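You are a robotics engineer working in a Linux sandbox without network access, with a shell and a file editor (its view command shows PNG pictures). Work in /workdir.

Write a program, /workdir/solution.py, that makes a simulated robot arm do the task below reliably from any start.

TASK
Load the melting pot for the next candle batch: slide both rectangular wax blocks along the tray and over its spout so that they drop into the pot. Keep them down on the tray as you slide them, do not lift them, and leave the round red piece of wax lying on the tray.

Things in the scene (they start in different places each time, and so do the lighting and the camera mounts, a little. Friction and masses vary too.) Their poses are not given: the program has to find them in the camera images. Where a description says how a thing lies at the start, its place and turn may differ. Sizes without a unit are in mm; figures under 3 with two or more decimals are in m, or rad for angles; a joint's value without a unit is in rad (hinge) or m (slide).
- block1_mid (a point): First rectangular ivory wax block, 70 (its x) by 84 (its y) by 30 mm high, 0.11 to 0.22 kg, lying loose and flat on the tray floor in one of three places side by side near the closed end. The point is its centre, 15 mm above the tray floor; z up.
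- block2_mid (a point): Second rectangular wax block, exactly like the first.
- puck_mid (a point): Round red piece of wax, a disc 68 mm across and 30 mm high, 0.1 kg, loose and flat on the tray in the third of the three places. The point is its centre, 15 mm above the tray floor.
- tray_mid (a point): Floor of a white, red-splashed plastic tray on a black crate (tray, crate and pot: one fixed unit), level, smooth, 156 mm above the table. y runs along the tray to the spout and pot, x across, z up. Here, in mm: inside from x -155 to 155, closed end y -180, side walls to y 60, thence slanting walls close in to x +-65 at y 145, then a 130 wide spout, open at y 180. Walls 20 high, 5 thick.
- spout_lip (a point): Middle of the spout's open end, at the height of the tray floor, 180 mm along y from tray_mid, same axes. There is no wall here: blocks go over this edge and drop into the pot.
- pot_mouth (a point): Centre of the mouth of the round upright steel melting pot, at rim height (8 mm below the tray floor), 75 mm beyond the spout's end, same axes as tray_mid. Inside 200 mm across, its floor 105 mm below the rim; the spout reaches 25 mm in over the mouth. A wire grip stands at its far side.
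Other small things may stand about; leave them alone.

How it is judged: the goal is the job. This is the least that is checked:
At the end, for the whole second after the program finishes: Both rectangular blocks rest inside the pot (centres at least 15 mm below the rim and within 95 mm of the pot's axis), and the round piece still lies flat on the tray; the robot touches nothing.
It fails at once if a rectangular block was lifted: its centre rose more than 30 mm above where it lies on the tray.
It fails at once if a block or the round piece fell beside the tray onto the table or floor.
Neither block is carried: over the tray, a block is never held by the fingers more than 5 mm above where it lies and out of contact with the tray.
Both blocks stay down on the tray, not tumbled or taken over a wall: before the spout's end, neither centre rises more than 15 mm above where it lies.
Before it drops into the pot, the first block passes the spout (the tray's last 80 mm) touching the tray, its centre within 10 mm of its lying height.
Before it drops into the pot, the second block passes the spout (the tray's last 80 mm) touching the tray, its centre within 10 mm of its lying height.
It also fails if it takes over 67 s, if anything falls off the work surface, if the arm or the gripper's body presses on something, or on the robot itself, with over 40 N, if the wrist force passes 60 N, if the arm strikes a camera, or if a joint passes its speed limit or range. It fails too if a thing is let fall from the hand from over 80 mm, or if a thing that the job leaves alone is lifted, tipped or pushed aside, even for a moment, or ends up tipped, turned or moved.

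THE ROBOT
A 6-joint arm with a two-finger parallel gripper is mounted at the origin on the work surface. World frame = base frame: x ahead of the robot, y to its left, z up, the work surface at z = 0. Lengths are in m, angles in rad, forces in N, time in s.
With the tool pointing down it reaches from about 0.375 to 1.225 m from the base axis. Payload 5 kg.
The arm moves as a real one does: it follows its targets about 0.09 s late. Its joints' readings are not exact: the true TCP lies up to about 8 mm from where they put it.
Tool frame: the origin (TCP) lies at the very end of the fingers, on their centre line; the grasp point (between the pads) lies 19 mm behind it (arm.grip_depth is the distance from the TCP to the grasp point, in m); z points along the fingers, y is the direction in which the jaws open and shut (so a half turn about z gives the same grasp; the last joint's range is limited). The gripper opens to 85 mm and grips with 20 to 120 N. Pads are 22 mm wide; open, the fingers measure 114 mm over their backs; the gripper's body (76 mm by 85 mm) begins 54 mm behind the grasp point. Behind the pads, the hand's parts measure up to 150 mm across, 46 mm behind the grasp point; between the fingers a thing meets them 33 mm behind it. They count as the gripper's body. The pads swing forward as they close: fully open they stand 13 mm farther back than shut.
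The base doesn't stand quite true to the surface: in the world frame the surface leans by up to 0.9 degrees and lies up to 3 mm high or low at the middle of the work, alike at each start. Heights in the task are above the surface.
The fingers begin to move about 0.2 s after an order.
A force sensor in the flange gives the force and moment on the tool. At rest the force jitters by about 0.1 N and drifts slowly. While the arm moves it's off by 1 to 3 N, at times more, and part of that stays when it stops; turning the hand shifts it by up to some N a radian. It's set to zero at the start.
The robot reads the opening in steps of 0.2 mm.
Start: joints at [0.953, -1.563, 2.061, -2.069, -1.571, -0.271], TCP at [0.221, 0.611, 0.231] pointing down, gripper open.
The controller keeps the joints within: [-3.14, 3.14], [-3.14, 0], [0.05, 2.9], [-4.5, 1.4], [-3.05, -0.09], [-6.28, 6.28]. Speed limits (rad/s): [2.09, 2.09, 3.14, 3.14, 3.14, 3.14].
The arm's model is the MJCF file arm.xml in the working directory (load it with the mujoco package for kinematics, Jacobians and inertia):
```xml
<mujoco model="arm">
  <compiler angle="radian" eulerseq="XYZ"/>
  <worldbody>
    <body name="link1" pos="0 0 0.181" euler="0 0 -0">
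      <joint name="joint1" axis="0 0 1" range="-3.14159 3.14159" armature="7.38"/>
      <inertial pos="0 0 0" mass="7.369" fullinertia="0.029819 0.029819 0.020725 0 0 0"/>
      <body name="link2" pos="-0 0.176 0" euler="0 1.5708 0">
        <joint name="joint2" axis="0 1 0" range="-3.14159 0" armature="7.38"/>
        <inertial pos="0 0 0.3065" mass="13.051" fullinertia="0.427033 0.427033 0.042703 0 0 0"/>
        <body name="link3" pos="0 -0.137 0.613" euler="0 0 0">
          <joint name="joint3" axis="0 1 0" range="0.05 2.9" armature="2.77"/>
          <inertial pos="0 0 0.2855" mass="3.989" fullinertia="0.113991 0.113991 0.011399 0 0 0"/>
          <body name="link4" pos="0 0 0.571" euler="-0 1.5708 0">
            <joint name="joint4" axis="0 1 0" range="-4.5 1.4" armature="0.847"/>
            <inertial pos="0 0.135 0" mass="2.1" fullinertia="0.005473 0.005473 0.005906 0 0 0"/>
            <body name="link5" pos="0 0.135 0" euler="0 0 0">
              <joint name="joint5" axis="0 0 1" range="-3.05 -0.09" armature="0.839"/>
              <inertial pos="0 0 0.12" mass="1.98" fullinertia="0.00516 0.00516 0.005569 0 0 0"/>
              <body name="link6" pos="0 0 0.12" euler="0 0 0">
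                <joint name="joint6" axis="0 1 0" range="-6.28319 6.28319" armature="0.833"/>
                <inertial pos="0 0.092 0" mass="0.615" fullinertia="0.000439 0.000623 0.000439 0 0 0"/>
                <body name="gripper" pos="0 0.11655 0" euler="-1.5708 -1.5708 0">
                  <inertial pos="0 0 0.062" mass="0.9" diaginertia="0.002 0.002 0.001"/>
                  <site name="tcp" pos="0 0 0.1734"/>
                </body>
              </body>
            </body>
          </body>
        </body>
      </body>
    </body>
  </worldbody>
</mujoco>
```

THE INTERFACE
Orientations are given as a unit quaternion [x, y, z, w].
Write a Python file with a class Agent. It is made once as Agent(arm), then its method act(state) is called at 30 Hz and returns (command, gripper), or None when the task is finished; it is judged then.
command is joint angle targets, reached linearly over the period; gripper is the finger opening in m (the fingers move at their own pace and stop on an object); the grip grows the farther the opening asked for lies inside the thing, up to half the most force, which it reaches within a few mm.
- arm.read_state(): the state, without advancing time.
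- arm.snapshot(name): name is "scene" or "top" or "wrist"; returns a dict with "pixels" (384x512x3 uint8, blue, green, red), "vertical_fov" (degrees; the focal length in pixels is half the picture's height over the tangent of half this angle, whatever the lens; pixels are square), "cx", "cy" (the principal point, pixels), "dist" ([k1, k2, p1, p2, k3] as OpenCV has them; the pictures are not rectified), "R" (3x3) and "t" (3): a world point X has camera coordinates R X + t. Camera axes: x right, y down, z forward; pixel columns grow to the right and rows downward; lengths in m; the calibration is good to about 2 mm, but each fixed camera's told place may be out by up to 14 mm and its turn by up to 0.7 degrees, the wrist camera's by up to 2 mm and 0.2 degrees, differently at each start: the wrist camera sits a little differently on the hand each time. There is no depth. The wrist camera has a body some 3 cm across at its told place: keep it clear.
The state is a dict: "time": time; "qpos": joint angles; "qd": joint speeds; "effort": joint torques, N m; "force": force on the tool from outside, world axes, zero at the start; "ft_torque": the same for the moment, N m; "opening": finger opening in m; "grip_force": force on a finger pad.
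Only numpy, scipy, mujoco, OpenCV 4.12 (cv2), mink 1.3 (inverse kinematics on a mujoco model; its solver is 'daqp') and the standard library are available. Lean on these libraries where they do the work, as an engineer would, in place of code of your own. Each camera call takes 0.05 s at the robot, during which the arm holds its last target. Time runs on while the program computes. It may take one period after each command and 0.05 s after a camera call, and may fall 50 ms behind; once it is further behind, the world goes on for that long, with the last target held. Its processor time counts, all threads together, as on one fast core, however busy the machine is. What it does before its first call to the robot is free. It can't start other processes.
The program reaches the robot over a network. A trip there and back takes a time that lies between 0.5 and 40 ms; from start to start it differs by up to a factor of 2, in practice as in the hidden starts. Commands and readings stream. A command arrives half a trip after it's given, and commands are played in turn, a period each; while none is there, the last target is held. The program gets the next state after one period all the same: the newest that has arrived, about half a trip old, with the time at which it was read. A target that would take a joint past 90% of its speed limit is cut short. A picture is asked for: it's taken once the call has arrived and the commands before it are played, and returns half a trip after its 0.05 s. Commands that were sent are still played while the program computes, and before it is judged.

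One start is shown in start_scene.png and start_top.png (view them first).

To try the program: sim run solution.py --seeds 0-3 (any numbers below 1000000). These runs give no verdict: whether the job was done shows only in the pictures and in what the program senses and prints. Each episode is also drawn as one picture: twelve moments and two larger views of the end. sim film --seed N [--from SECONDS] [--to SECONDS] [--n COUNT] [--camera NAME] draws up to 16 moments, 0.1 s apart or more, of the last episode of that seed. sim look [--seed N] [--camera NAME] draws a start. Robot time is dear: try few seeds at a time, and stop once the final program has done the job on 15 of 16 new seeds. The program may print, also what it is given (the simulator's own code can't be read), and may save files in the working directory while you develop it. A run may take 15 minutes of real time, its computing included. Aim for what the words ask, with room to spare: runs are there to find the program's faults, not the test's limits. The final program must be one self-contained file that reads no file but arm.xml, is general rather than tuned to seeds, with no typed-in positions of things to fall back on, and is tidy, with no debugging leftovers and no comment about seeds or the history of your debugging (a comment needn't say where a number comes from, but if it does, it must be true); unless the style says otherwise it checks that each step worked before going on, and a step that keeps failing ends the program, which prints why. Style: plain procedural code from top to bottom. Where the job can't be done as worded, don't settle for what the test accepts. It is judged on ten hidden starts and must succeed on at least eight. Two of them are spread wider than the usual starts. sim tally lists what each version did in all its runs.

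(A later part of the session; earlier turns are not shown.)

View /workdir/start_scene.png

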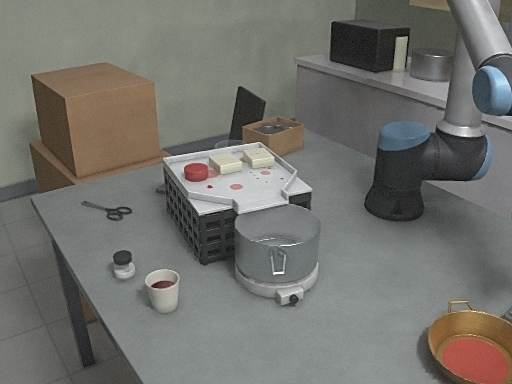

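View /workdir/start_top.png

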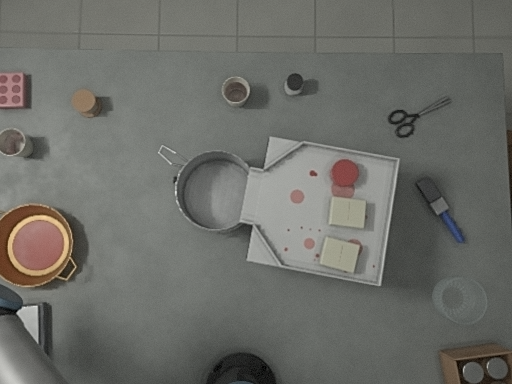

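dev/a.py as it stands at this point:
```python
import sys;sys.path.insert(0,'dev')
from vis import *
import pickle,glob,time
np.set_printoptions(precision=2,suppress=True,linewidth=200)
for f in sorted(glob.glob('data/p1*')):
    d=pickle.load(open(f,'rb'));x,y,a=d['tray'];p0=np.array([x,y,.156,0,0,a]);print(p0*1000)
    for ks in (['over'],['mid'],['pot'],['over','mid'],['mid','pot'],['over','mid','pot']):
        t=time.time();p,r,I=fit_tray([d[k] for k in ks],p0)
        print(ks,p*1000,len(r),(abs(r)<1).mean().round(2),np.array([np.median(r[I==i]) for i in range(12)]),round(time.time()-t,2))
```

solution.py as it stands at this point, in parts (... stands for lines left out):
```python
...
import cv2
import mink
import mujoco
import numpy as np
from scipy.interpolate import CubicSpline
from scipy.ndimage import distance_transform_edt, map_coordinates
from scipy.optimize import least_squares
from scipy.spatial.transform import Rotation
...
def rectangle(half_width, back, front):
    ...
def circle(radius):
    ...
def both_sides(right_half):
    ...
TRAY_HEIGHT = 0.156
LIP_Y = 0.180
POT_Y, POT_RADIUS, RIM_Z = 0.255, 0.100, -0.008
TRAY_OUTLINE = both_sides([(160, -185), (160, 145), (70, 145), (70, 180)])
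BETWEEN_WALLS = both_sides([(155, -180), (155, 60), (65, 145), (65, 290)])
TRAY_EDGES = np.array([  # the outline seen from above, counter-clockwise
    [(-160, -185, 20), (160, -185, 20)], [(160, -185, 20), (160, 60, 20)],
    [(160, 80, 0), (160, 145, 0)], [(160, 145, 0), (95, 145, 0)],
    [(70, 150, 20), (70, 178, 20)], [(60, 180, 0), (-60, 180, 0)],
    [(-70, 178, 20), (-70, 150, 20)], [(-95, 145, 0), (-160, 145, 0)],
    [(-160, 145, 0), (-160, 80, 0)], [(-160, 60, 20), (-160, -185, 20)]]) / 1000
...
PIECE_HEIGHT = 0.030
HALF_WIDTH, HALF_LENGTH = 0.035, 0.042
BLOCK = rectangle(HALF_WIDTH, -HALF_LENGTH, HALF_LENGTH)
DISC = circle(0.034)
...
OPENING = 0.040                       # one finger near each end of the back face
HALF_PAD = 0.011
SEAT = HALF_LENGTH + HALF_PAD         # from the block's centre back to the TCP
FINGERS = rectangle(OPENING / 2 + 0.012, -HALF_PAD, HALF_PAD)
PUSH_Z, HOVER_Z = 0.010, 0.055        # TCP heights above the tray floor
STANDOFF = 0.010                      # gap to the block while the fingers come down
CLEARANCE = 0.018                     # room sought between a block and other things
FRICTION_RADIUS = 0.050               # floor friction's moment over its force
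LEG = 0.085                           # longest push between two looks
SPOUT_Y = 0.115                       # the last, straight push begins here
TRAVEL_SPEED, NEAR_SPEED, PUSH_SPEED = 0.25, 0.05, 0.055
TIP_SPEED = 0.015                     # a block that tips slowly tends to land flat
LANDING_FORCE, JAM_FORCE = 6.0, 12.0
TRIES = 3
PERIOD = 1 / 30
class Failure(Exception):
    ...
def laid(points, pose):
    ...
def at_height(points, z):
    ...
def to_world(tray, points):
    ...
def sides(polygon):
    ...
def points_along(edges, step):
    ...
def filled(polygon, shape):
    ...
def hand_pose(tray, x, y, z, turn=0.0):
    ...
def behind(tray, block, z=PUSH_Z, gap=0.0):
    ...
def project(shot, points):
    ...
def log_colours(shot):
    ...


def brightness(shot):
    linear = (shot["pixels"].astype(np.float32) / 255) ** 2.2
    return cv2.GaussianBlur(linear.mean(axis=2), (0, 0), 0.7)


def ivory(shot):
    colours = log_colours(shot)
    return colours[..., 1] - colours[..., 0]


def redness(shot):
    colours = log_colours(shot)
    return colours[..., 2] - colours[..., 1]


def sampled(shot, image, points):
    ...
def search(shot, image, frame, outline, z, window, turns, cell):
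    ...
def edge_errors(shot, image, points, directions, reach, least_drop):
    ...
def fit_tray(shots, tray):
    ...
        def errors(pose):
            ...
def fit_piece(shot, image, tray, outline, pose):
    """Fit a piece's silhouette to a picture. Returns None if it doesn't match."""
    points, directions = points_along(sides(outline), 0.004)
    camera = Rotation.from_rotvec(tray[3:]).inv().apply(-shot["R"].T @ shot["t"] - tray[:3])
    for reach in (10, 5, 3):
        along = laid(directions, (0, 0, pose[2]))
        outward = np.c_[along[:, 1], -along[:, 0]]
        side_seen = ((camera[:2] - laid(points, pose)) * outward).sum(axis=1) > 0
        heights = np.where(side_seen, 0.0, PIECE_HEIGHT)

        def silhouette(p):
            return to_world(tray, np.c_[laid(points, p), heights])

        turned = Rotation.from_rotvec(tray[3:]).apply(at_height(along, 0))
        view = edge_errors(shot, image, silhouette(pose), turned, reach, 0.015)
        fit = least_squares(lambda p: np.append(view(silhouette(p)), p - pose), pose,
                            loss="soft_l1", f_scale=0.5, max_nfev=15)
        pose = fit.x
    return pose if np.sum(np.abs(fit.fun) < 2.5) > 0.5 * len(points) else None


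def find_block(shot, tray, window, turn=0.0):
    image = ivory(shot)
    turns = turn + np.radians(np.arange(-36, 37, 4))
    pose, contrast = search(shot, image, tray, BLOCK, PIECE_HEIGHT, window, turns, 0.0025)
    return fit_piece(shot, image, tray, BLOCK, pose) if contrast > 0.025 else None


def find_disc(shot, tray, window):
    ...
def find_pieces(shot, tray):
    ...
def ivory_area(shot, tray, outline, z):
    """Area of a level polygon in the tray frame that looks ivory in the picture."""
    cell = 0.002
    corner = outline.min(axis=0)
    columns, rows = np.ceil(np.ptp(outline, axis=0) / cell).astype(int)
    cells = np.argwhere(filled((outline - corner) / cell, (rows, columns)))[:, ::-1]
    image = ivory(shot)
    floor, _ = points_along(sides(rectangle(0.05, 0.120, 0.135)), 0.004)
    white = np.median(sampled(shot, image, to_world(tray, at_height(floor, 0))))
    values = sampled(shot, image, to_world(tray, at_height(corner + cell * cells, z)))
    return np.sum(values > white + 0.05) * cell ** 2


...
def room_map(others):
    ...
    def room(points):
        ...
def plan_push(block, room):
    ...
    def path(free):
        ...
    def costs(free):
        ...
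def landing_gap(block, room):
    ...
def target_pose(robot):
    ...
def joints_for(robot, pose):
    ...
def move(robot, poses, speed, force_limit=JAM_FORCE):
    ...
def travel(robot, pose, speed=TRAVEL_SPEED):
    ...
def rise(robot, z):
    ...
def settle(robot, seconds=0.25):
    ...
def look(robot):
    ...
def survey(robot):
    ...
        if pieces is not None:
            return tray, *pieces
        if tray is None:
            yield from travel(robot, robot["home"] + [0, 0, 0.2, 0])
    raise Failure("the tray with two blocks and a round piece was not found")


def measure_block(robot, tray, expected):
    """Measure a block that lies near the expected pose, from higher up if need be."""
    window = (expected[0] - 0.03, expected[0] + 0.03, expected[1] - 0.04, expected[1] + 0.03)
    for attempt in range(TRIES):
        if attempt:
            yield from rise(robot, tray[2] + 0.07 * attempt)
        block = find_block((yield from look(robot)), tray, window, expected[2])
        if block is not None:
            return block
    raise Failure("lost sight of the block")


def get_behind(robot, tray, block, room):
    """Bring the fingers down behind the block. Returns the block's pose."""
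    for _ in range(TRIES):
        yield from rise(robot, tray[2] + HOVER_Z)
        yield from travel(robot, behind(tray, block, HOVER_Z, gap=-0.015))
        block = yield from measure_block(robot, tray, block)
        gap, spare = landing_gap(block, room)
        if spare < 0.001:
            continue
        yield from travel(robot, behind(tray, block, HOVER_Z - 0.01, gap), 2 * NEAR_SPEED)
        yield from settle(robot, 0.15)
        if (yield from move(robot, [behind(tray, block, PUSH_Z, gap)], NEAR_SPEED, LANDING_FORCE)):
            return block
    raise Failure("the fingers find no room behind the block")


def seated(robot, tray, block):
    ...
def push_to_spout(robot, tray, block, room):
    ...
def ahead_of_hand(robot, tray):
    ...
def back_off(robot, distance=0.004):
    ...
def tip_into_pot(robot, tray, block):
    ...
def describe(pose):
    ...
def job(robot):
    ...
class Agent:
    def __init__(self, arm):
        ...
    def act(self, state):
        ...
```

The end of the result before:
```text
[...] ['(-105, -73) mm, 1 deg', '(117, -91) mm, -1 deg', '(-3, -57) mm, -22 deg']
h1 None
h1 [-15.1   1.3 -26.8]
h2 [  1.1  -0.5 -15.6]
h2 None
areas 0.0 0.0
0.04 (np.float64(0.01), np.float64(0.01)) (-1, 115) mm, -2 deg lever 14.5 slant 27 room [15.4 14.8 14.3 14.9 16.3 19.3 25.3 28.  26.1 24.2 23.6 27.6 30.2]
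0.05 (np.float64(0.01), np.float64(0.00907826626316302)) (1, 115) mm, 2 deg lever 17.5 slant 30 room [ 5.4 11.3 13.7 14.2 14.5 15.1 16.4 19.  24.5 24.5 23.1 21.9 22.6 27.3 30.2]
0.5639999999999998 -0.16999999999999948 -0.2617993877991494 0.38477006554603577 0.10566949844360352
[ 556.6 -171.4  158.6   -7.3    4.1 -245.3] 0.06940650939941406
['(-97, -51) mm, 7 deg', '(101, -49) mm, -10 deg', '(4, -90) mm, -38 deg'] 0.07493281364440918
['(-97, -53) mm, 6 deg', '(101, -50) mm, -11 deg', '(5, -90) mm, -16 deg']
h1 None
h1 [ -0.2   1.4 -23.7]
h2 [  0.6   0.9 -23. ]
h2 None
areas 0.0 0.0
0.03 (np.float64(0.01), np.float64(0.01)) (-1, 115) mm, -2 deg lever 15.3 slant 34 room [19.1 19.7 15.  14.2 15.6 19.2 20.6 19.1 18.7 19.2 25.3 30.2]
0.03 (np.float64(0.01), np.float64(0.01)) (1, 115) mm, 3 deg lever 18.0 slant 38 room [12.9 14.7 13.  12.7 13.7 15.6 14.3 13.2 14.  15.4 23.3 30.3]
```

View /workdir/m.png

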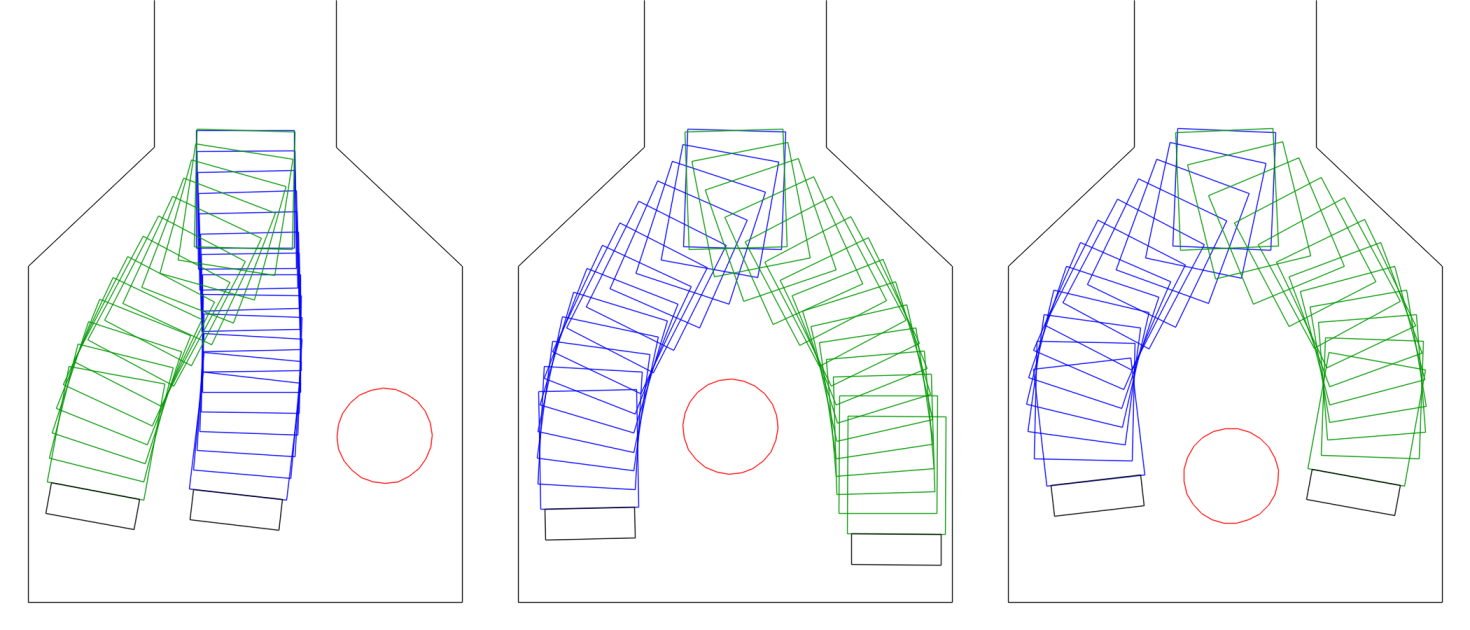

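```bash
cd /workdir; cat > dev/a.py <<'E'
import sys;sys.path.insert(0,'.')
from solution import *
import pickle,glob
d=pickle.load(open(sorted(glob.glob('data/p1*'))[1],'rb'))
p=d['mid']['pixels'];print(np.c_[np.arange(290,420,4),p[150:160,290:420:4].mean(0).round()].astype(int).tolist())
rows=[]
for f in sorted(glob.glob('data/p1*')):
    d=pickle.load(open(f,'rb'));r=[]
    for k in ['mid','h1']:
        p=cv2.GaussianBlur(d[k]['pixels'].astype(np.float32),(0,0),0.8)[:270]
        b,g,rr=p.transpose(2,0,1)
        r.append(np.clip(60+(np.minimum(g,rr)-b)*5,0,255).astype(np.uint8))
        l=(p/255)**2.2
        r.append(np.clip(60+(np.minimum(l[...,1],l[...,2])-l[...,0])*800,0,255).astype(np.uint8))
    rows.append(np.hstack(r))
cv2.imwrite('m.png',np.vstack(rows))
E
python dev/a.py
```

View /workdir/m.png

```text
[[290, 113, 121, 129], [294, 111, 119, 127], [298, 105, 113, 124], [302, 95, 103, 116], [306, 90, 97, 111], [310, 83, 91, 104], [314, 85, 96, 107], [318, 97, 114, 125], [322, 145, 168, 176], [326, 176, 203, 211], [330, 172, 200, 209], [334, 173, 200, 210], [338, 174, 202, 211], [342, 174, 201, 210], [346, 175, 203, 211], [350, 177, 205, 213], [354, 177, 205, 213], [358, 179, 207, 214], [362, 181, 208, 215], [366, 181, 209, 216], [370, 182, 210, 217], [374, 183, 211, 217], [378, 182, 210, 216], [382, 183, 210, 216], [386, 189, 215, 220], [390, 98, 114, 118], [394, 90, 103, 105], [398, 114, 132, 133], [402, 116, 133, 135], [406, 186, 198, 201], [410, 141, 145, 151], [414, 143, 145, 152], [418, 141, 143, 149]]
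```

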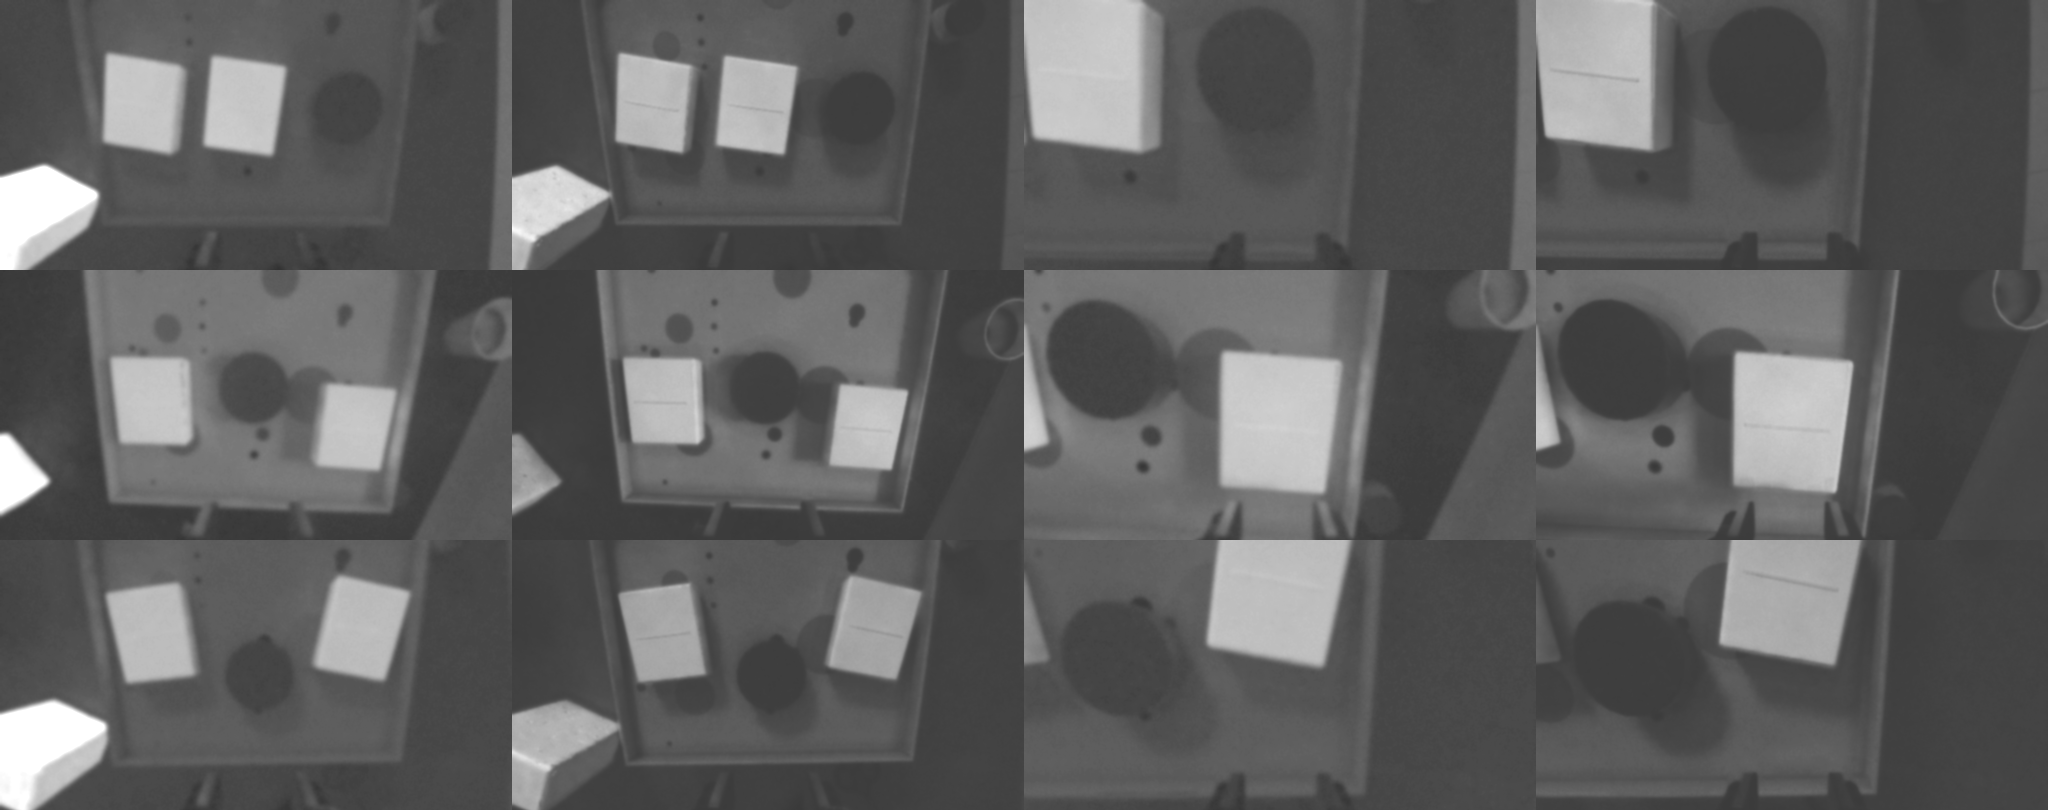

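```bash
cd /workdir; python - <<'E'
s=open('solution.py').read()
s=s.replace('''def ivory(shot):
    colours = log_colours(shot)
    return colours[..., 1] - colours[..., 0]
''','''def ivory(shot):
    """Green less blue: unlike their ratio, it stays low in warm-tinted shadows."""
    colours = cv2.GaussianBlur(shot["pixels"].astype(np.float32), (0, 0), 0.8) / 255
    return colours[..., 1] - colours[..., 0]
''').replace('reach, 0.015)','reach, 0.008)').replace('if contrast > 0.025','if contrast > 0.02').replace('white + 0.05','white + 0.025')
open('solution.py','w').write(s)
E
python dev/t1.py
cat > dev/log.py <<'E'

import pickle as _p, time as _t
_A=Agent
class Agent(_A):
    def __init__(s,arm):
        s.shots=[];s.log=[];s.real=arm
        class W:
            def read_state(_): return arm.read_state()
            def snapshot(_,n):
                r=arm.snapshot(n);r['time']=s.robot['state']['time'];r['name']=n;s.shots.append(r);return r
        super().__init__(W())
        g=globals()
        for name in ('survey','measure_block'):
            def wrap(f=g.setdefault('_o'+name,g[name]),name=name):
                def h(robot,*a):
                    r=yield from f(robot,*a)
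                    if name=='survey': s.tray=r[0];print('tray',np.round(r[0]*1000,1),[describe(b) for b in r[1]+[r[2]]])
                    else: s.shots[-1]['block']=r;print('   t=%.1f'%robot['state']['time'],describe(r),'vs expected',np.round((r-a[1])*[1000,1000,57.3],1))
                    return r
                return h
            g[name]=wrap()
    def act(s,st):
        r=super().act(st);s.log.append(st)
        if r is None:
            print('max grip force',max(x['grip_force'] for x in s.log))
            _p.dump(dict(shots=s.shots,log=s.log,tray=getattr(s,'tray',None)),open(f'/workdir/data/r_{_t.time():.2f}.pkl','wb'))
        return r
E
cat > dev/run.sh <<'E'
cd /workdir; cat solution.py dev/log.py > dev/logged.py; sim run dev/logged.py --seeds $1
E
```

```text
0.5759999999999998 -0.13999999999999946 -0.20943951023931956 0.43930768966674805 0.12306070327758789
[ 567.6 -147.1  158.    -3.1   -0.4 -211.5] 0.08381795883178711
['(-99, -58) mm, -10 deg', '(-1, -60) mm, -8 deg', '(99, -61) mm, -59 deg'] 0.08396196365356445
['(-100, -58) mm, -10 deg', '(-1, -61) mm, -8 deg', '(98, -62) mm, -60 deg']
h1 None
h1 [-1.3  1.9  2.9]
h2 [-0.5  0.2 -2.2]
h2 [ -0.3  -0.3 -15.6]
areas 0.0 0.0
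0.02 (np.float64(0.01), np.float64(0.01)) (0, 115) mm, 0 deg lever 4.5 slant 3 room [25.6 25.3 25.4 25.8 26.3 27.  28.3 34.6 44.6 42.7 34.4 30.8 31. ]
0.03 (np.float64(0.01), np.float64(0.01)) (-0, 115) mm, -1 deg lever 11.7 slant 21 room [15.3 16.  17.6 20.4 25.2 32.5 40.3 37.4 34.3 30.5 28.8 29.9 30.3]
0.5639999999999998 0.0400000000000007 0.2617993877991494 0.36354589462280273 0.10730552673339844
[571.8  15.3 158.   -4.8   5.8 220.9] 0.0880582332611084
['(-103, -71) mm, 1 deg', '(100, -89) mm, -2 deg', '(-4, -55) mm, 14 deg'] 0.0807948112487793
['(-103, -73) mm, 1 deg', '(102, -92) mm, -3 deg', '(-3, -57) mm, -22 deg']
h1 None
h1 [-0.3  0.7  3.7]
h2 [-0.  -0.4 -3.6]
h2 None
areas 0.0 0.0
0.05 (np.float64(0.01), np.float64(0.01)) (0, 115) mm, 2 deg lever 12.6 slant 22 room [19.2 18.  15.8 15.5 16.5 18.7 22.7 29.3 31.7 29.8 32.6 29.7 28.3 29.6 30.3]
0.04 (np.float64(0.01), np.float64(0.01)) (-1, 115) mm, -2 deg lever 14.0 slant 26 room [17.4 15.6 14.7 15.2 16.9 20.4 27.1 30.  27.9 25.7 24.7 28.1 30.2]
0.5639999999999998 -0.16999999999999948 -0.2617993877991494 0.38477006554603577 0.1059410572052002
[ 556.6 -171.4  158.6   -7.3    4.1 -245.3] 0.0765376091003418
['(-97, -50) mm, 5 deg', '(101, -49) mm, -11 deg', '(4, -90) mm, -38 deg'] 0.08263516426086426
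['(-98, -50) mm, 5 deg', '(101, -49) mm, -11 deg', '(5, -90) mm, -16 deg']
h1 None
h1 [-0.2  1.5 -4.2]
h2 [ 0.2  0.5 -9.5]
h2 None
areas 0.0 0.0
0.03 (np.float64(0.01), np.float64(0.01)) (-1, 115) mm, -2 deg lever 15.0 slant 33 room [20.2 19.6 15.3 14.6 16.2 20.1 21.3 19.9 19.3 19.9 25.8 30.2]
0.03 (np.float64(0.01), np.float64(0.01)) (1, 115) mm, 3 deg lever 18.2 slant 39 room [12.7 14.3 12.9 12.5 13.5 15.4 13.8 12.8 13.7 15.2 23.2 30.3]
```

```bash
cd /workdir; sh dev/run.sh 1-2
```

```text
seed 1: ran (43.85 s, 0.21 s of it while the program computed)
  peaks (forces smoothed over 0.04 s; joint_speed as a share of its limit): {'wrist_N': 1.22, 'joint_speed': 0.24}
  printed:
    tray [571.7  15.1 158.1  -4.2   3.7 220.3] ['(-103, -71) mm, 1 deg', '(100, -89) mm, -2 deg', '(-3, -54) mm, -13 deg']
       t=8.6 (100, -88) mm, -2 deg vs expected [-0.   0.9  0. ]
    pushing from (100, -88) mm, -2 deg to (90, -15) mm, 20 deg
       t=12.8 (89, -15) mm, 20 deg vs expected [-0.5 -0.2  0.1]
    pushing from (89, -15) mm, 20 deg to (54, 43) mm, 27 deg
       t=14.9 (54, 42) mm, 27 deg vs expected [-0.2 -0.2 -0. ]
    pushing from (54, 42) mm, 27 deg to (0, 115) mm, 1 deg
       t=17.8 (0, 115) mm, 1 deg vs expected [-0.1  0.3  0.2]
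    wax seen: 0 cm2 on the spout, 35 cm2 in the pot
       t=25.9 (-103, -71) mm, 0 deg vs expected [-0.1 -0.  -0.7]
    pushing from (-103, -71) mm, 0 deg to (-93, -9) mm, -18 deg
       t=29.9 (-92, -9) mm, -18 deg vs expected [0.4 0.3 0.1]
    pushing from (-92, -9) mm, -18 deg to (-53, 53) mm, -26 deg
       t=32.1 (-53, 54) mm, -26 deg vs expected [0.5 0.4 0.2]
    pushing from (-53, 54) mm, -26 deg to (-1, 115) mm, -1 deg
       t=34.8 (-0, 115) mm, -1 deg vs expected [0.2 0.4 0.2]
    wax seen: 0 cm2 on the spout, 43 cm2 in the pot
    Done: both blocks dropped; the round piece is seen 0.2 mm from where it was.
    max grip force 0.32475689687998965
seed 2: ran (41.97 s, 0.21 s of it while the program computed)
  peaks (forces smoothed over 0.04 s; joint_speed as a share of its limit): {'wrist_N': 1.22, 'joint_speed': 0.27}
  printed:
    tray [ 567.8 -146.9  157.9   -5.6    2.1 -210.4] ['(-99, -58) mm, -10 deg', '(-1, -61) mm, -8 deg', '(100, -62) mm, 21 deg']
       t=9.0 (-1, -60) mm, -8 deg vs expected [-0.4  0.3  0.1]
    pushing from (-1, -60) mm, -8 deg to (4, -2) mm, -1 deg
       t=12.8 (4, -2) mm, -1 deg vs expected [-0.1  0.  -0. ]
    pushing from (4, -2) mm, -1 deg to (3, 57) mm, 1 deg
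       t=14.6 (3, 57) mm, 1 deg vs expected [-0.1  0.  -0.1]
    pushing from (3, 57) mm, 1 deg to (0, 115) mm, 0 deg
       t=16.4 (0, 115) mm, 0 deg vs expected [-0.1  0.   0.1]
    wax seen: 0 cm2 on the spout, 35 cm2 in the pot
       t=24.5 (-100, -58) mm, -10 deg vs expected [-0.8 -0.4 -0.2]
    pushing from (-100, -58) mm, -10 deg to (-81, -1) mm, -25 deg
       t=28.3 (-82, -0) mm, -25 deg vs expected [-0.1  0.1  0.1]
    pushing from (-82, -0) mm, -25 deg to (-39, 57) mm, -24 deg
       t=30.5 (-39, 57) mm, -24 deg vs expected [-0.1  0.1  0.1]
    pushing from (-39, 57) mm, -24 deg to (-0, 115) mm, -1 deg
       t=32.9 (-0, 115) mm, -1 deg vs expected [-0.   0.  -0.1]
    wax seen: 0 cm2 on the spout, 55 cm2 in the pot
    Done: both blocks dropped; the round piece is seen 2.2 mm from where it was.
    max grip force 0.24636202968395082
seed 1 drawn, picture: /workdir/pics/film_6_1.png
seed 2 drawn, picture: /workdir/pics/film_6_2.png
2 run
```

View /workdir/pics/film_6_1.png

```bash
cd /workdir; cat > dev/shots.py <<'E'
import pickle,glob,sys,cv2,numpy as np
n=int(sys.argv[1]);ims=[]
for f in sorted(glob.glob('data/r_*'))[-n:]:
    d=pickle.load(open(f,'rb'))
    r=[cv2.resize(s['pixels'],None,fx=.6,fy=.6,interpolation=cv2.INTER_AREA) for s in d['shots'] if s['name']=='wrist']
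    r+=[r[0]*0]*(-len(r)%7);ims+=r
    F=np.array([s['force'] for s in d['log']]);print(F.min(0).round(1),F.max(0).round(1))
cv2.imwrite('m.png',np.vstack([np.hstack(ims[i:i+7]) for i in range(0,len(ims),7)]))
E
python dev/shots.py 2
```

View /workdir/m.png

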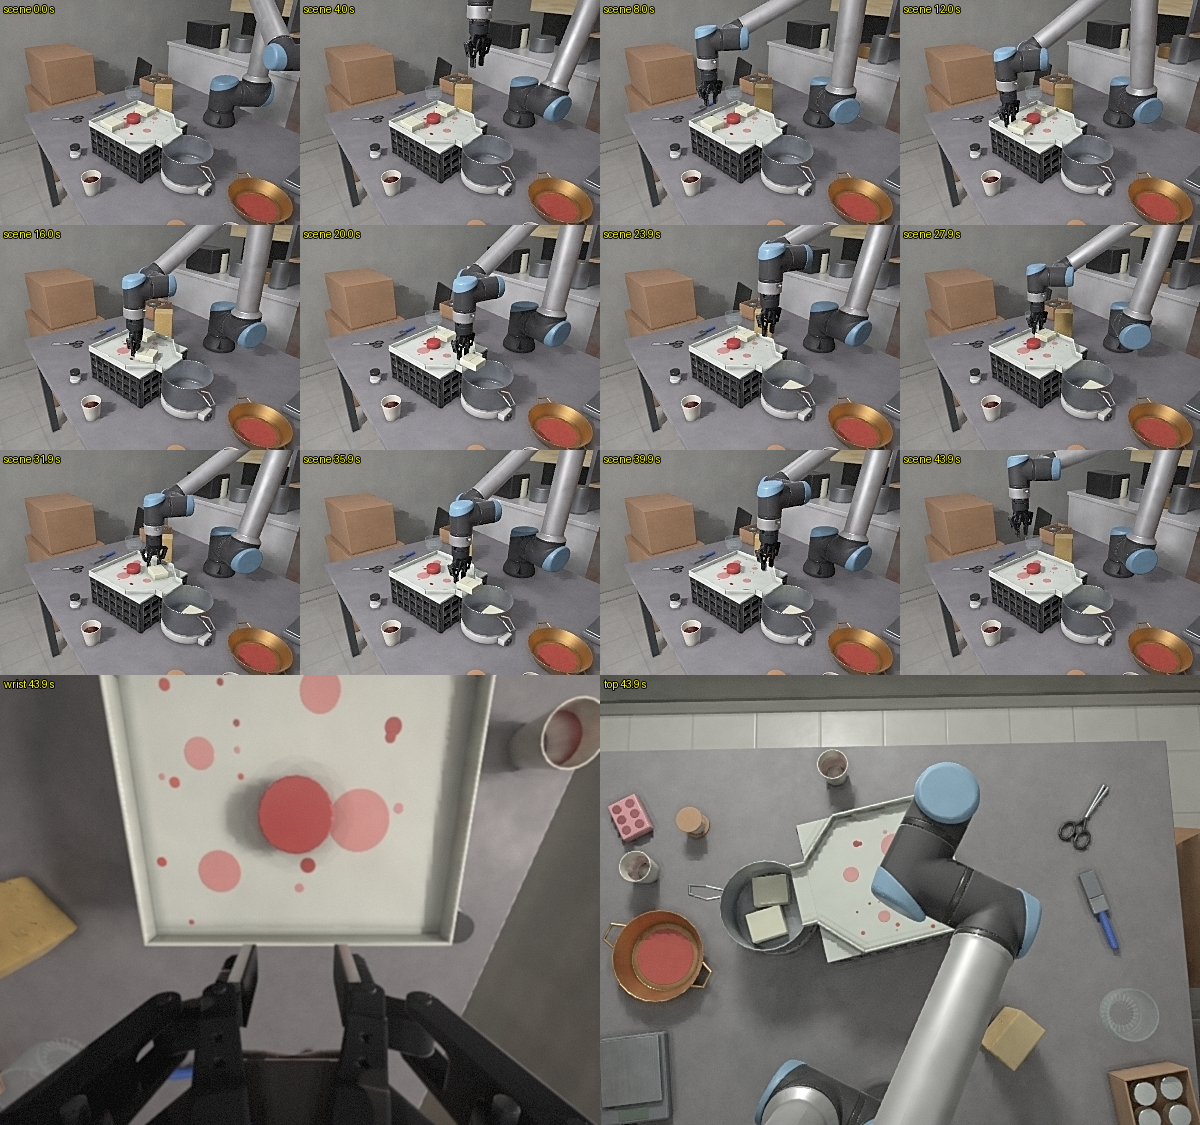

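```text
[-2.7 -2.8 -2.8] [2.3 2.2 3.3]
[-1.6 -1.3 -3.5] [4.4 5.3 3.3]
```

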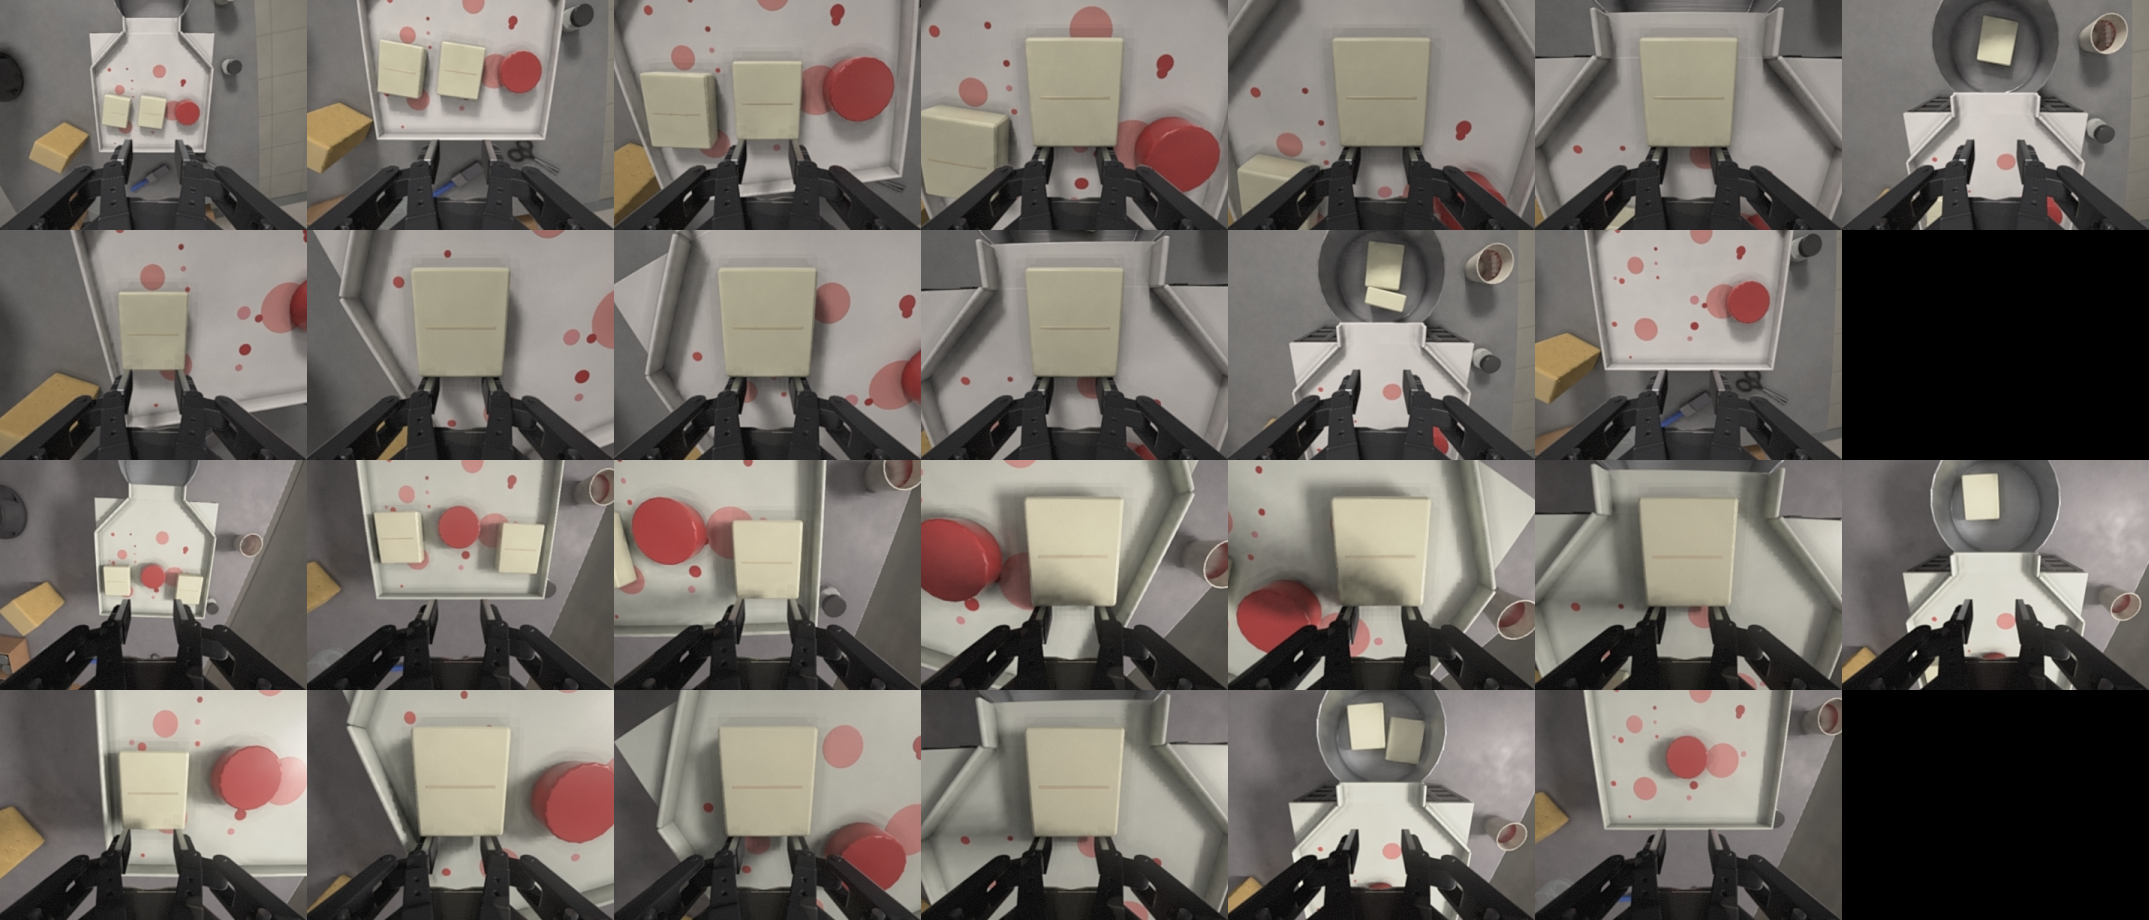

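```bash
cd /workdir; cat > dev/a.py <<'E'
import sys;sys.path.insert(0,'.')
from solution import *
import pickle,glob
d=pickle.load(open(sorted(glob.glob('data/r_*'))[0],'rb'));tray=d['tray'];o=[]
for s in (d['shots'][2],d['shots'][-1]):
    p=find_disc(s,tray,(.07,.13,-.1,0));print(p)
    im=cv2.resize(s['pixels'],None,fx=5,fy=5,interpolation=cv2.INTER_CUBIC)
    for z in (0.03,):
        cv2.polylines(im,[np.round((project(s,to_world(tray,at_height(laid(DISC,p),z)))+.5)*5).astype(np.int32)],True,(0,255,0))
    o.append(im[300:900,1400:2000])
cv2.imwrite('m.png',np.hstack(o))
print([(round(x['time'],1),round(x['grip_force'],2)) for x in d['log'] if 16<x['time']<21][::4])
E
python dev/a.py; sim film --seed 2 --from 18.2 --to 19.7 --n 12 --camera scene
```

View /workdir/m.png

```text
[ 0.10035877 -0.06195363  1.18493196]
[ 0.09790101 -0.06165193 -0.25255219]
[(16.0, 0.16), (16.2, 0.14), (16.3, 0.15), (16.4, 0.15), (16.6, 0.16), (16.8, 0.17), (16.9, 0.16), (17.0, 0.16), (17.2, 0.16), (17.3, 0.16), (17.4, 0.16), (17.6, 0.15), (17.7, 0.14), (17.8, 0.17), (18.0, 0.16), (18.1, 0.16), (18.2, 0.16), (18.4, 0.16), (18.5, 0.16), (18.6, 0.16), (18.8, 0.16), (18.9, 0.16), (19.0, 0.16), (19.2, 0.0), (19.3, 0.0), (19.4, 0.0), (19.6, 0.0), (19.7, 0.0), (19.8, 0.0), (20.0, 0.0), (20.1, 0.0), (20.2, 0.0), (20.4, 0.0), (20.5, 0.0), (20.6, 0.0), (20.8, 0.0), (20.9, 0.0)]
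picture: /workdir/pics/part_0_2.png
```

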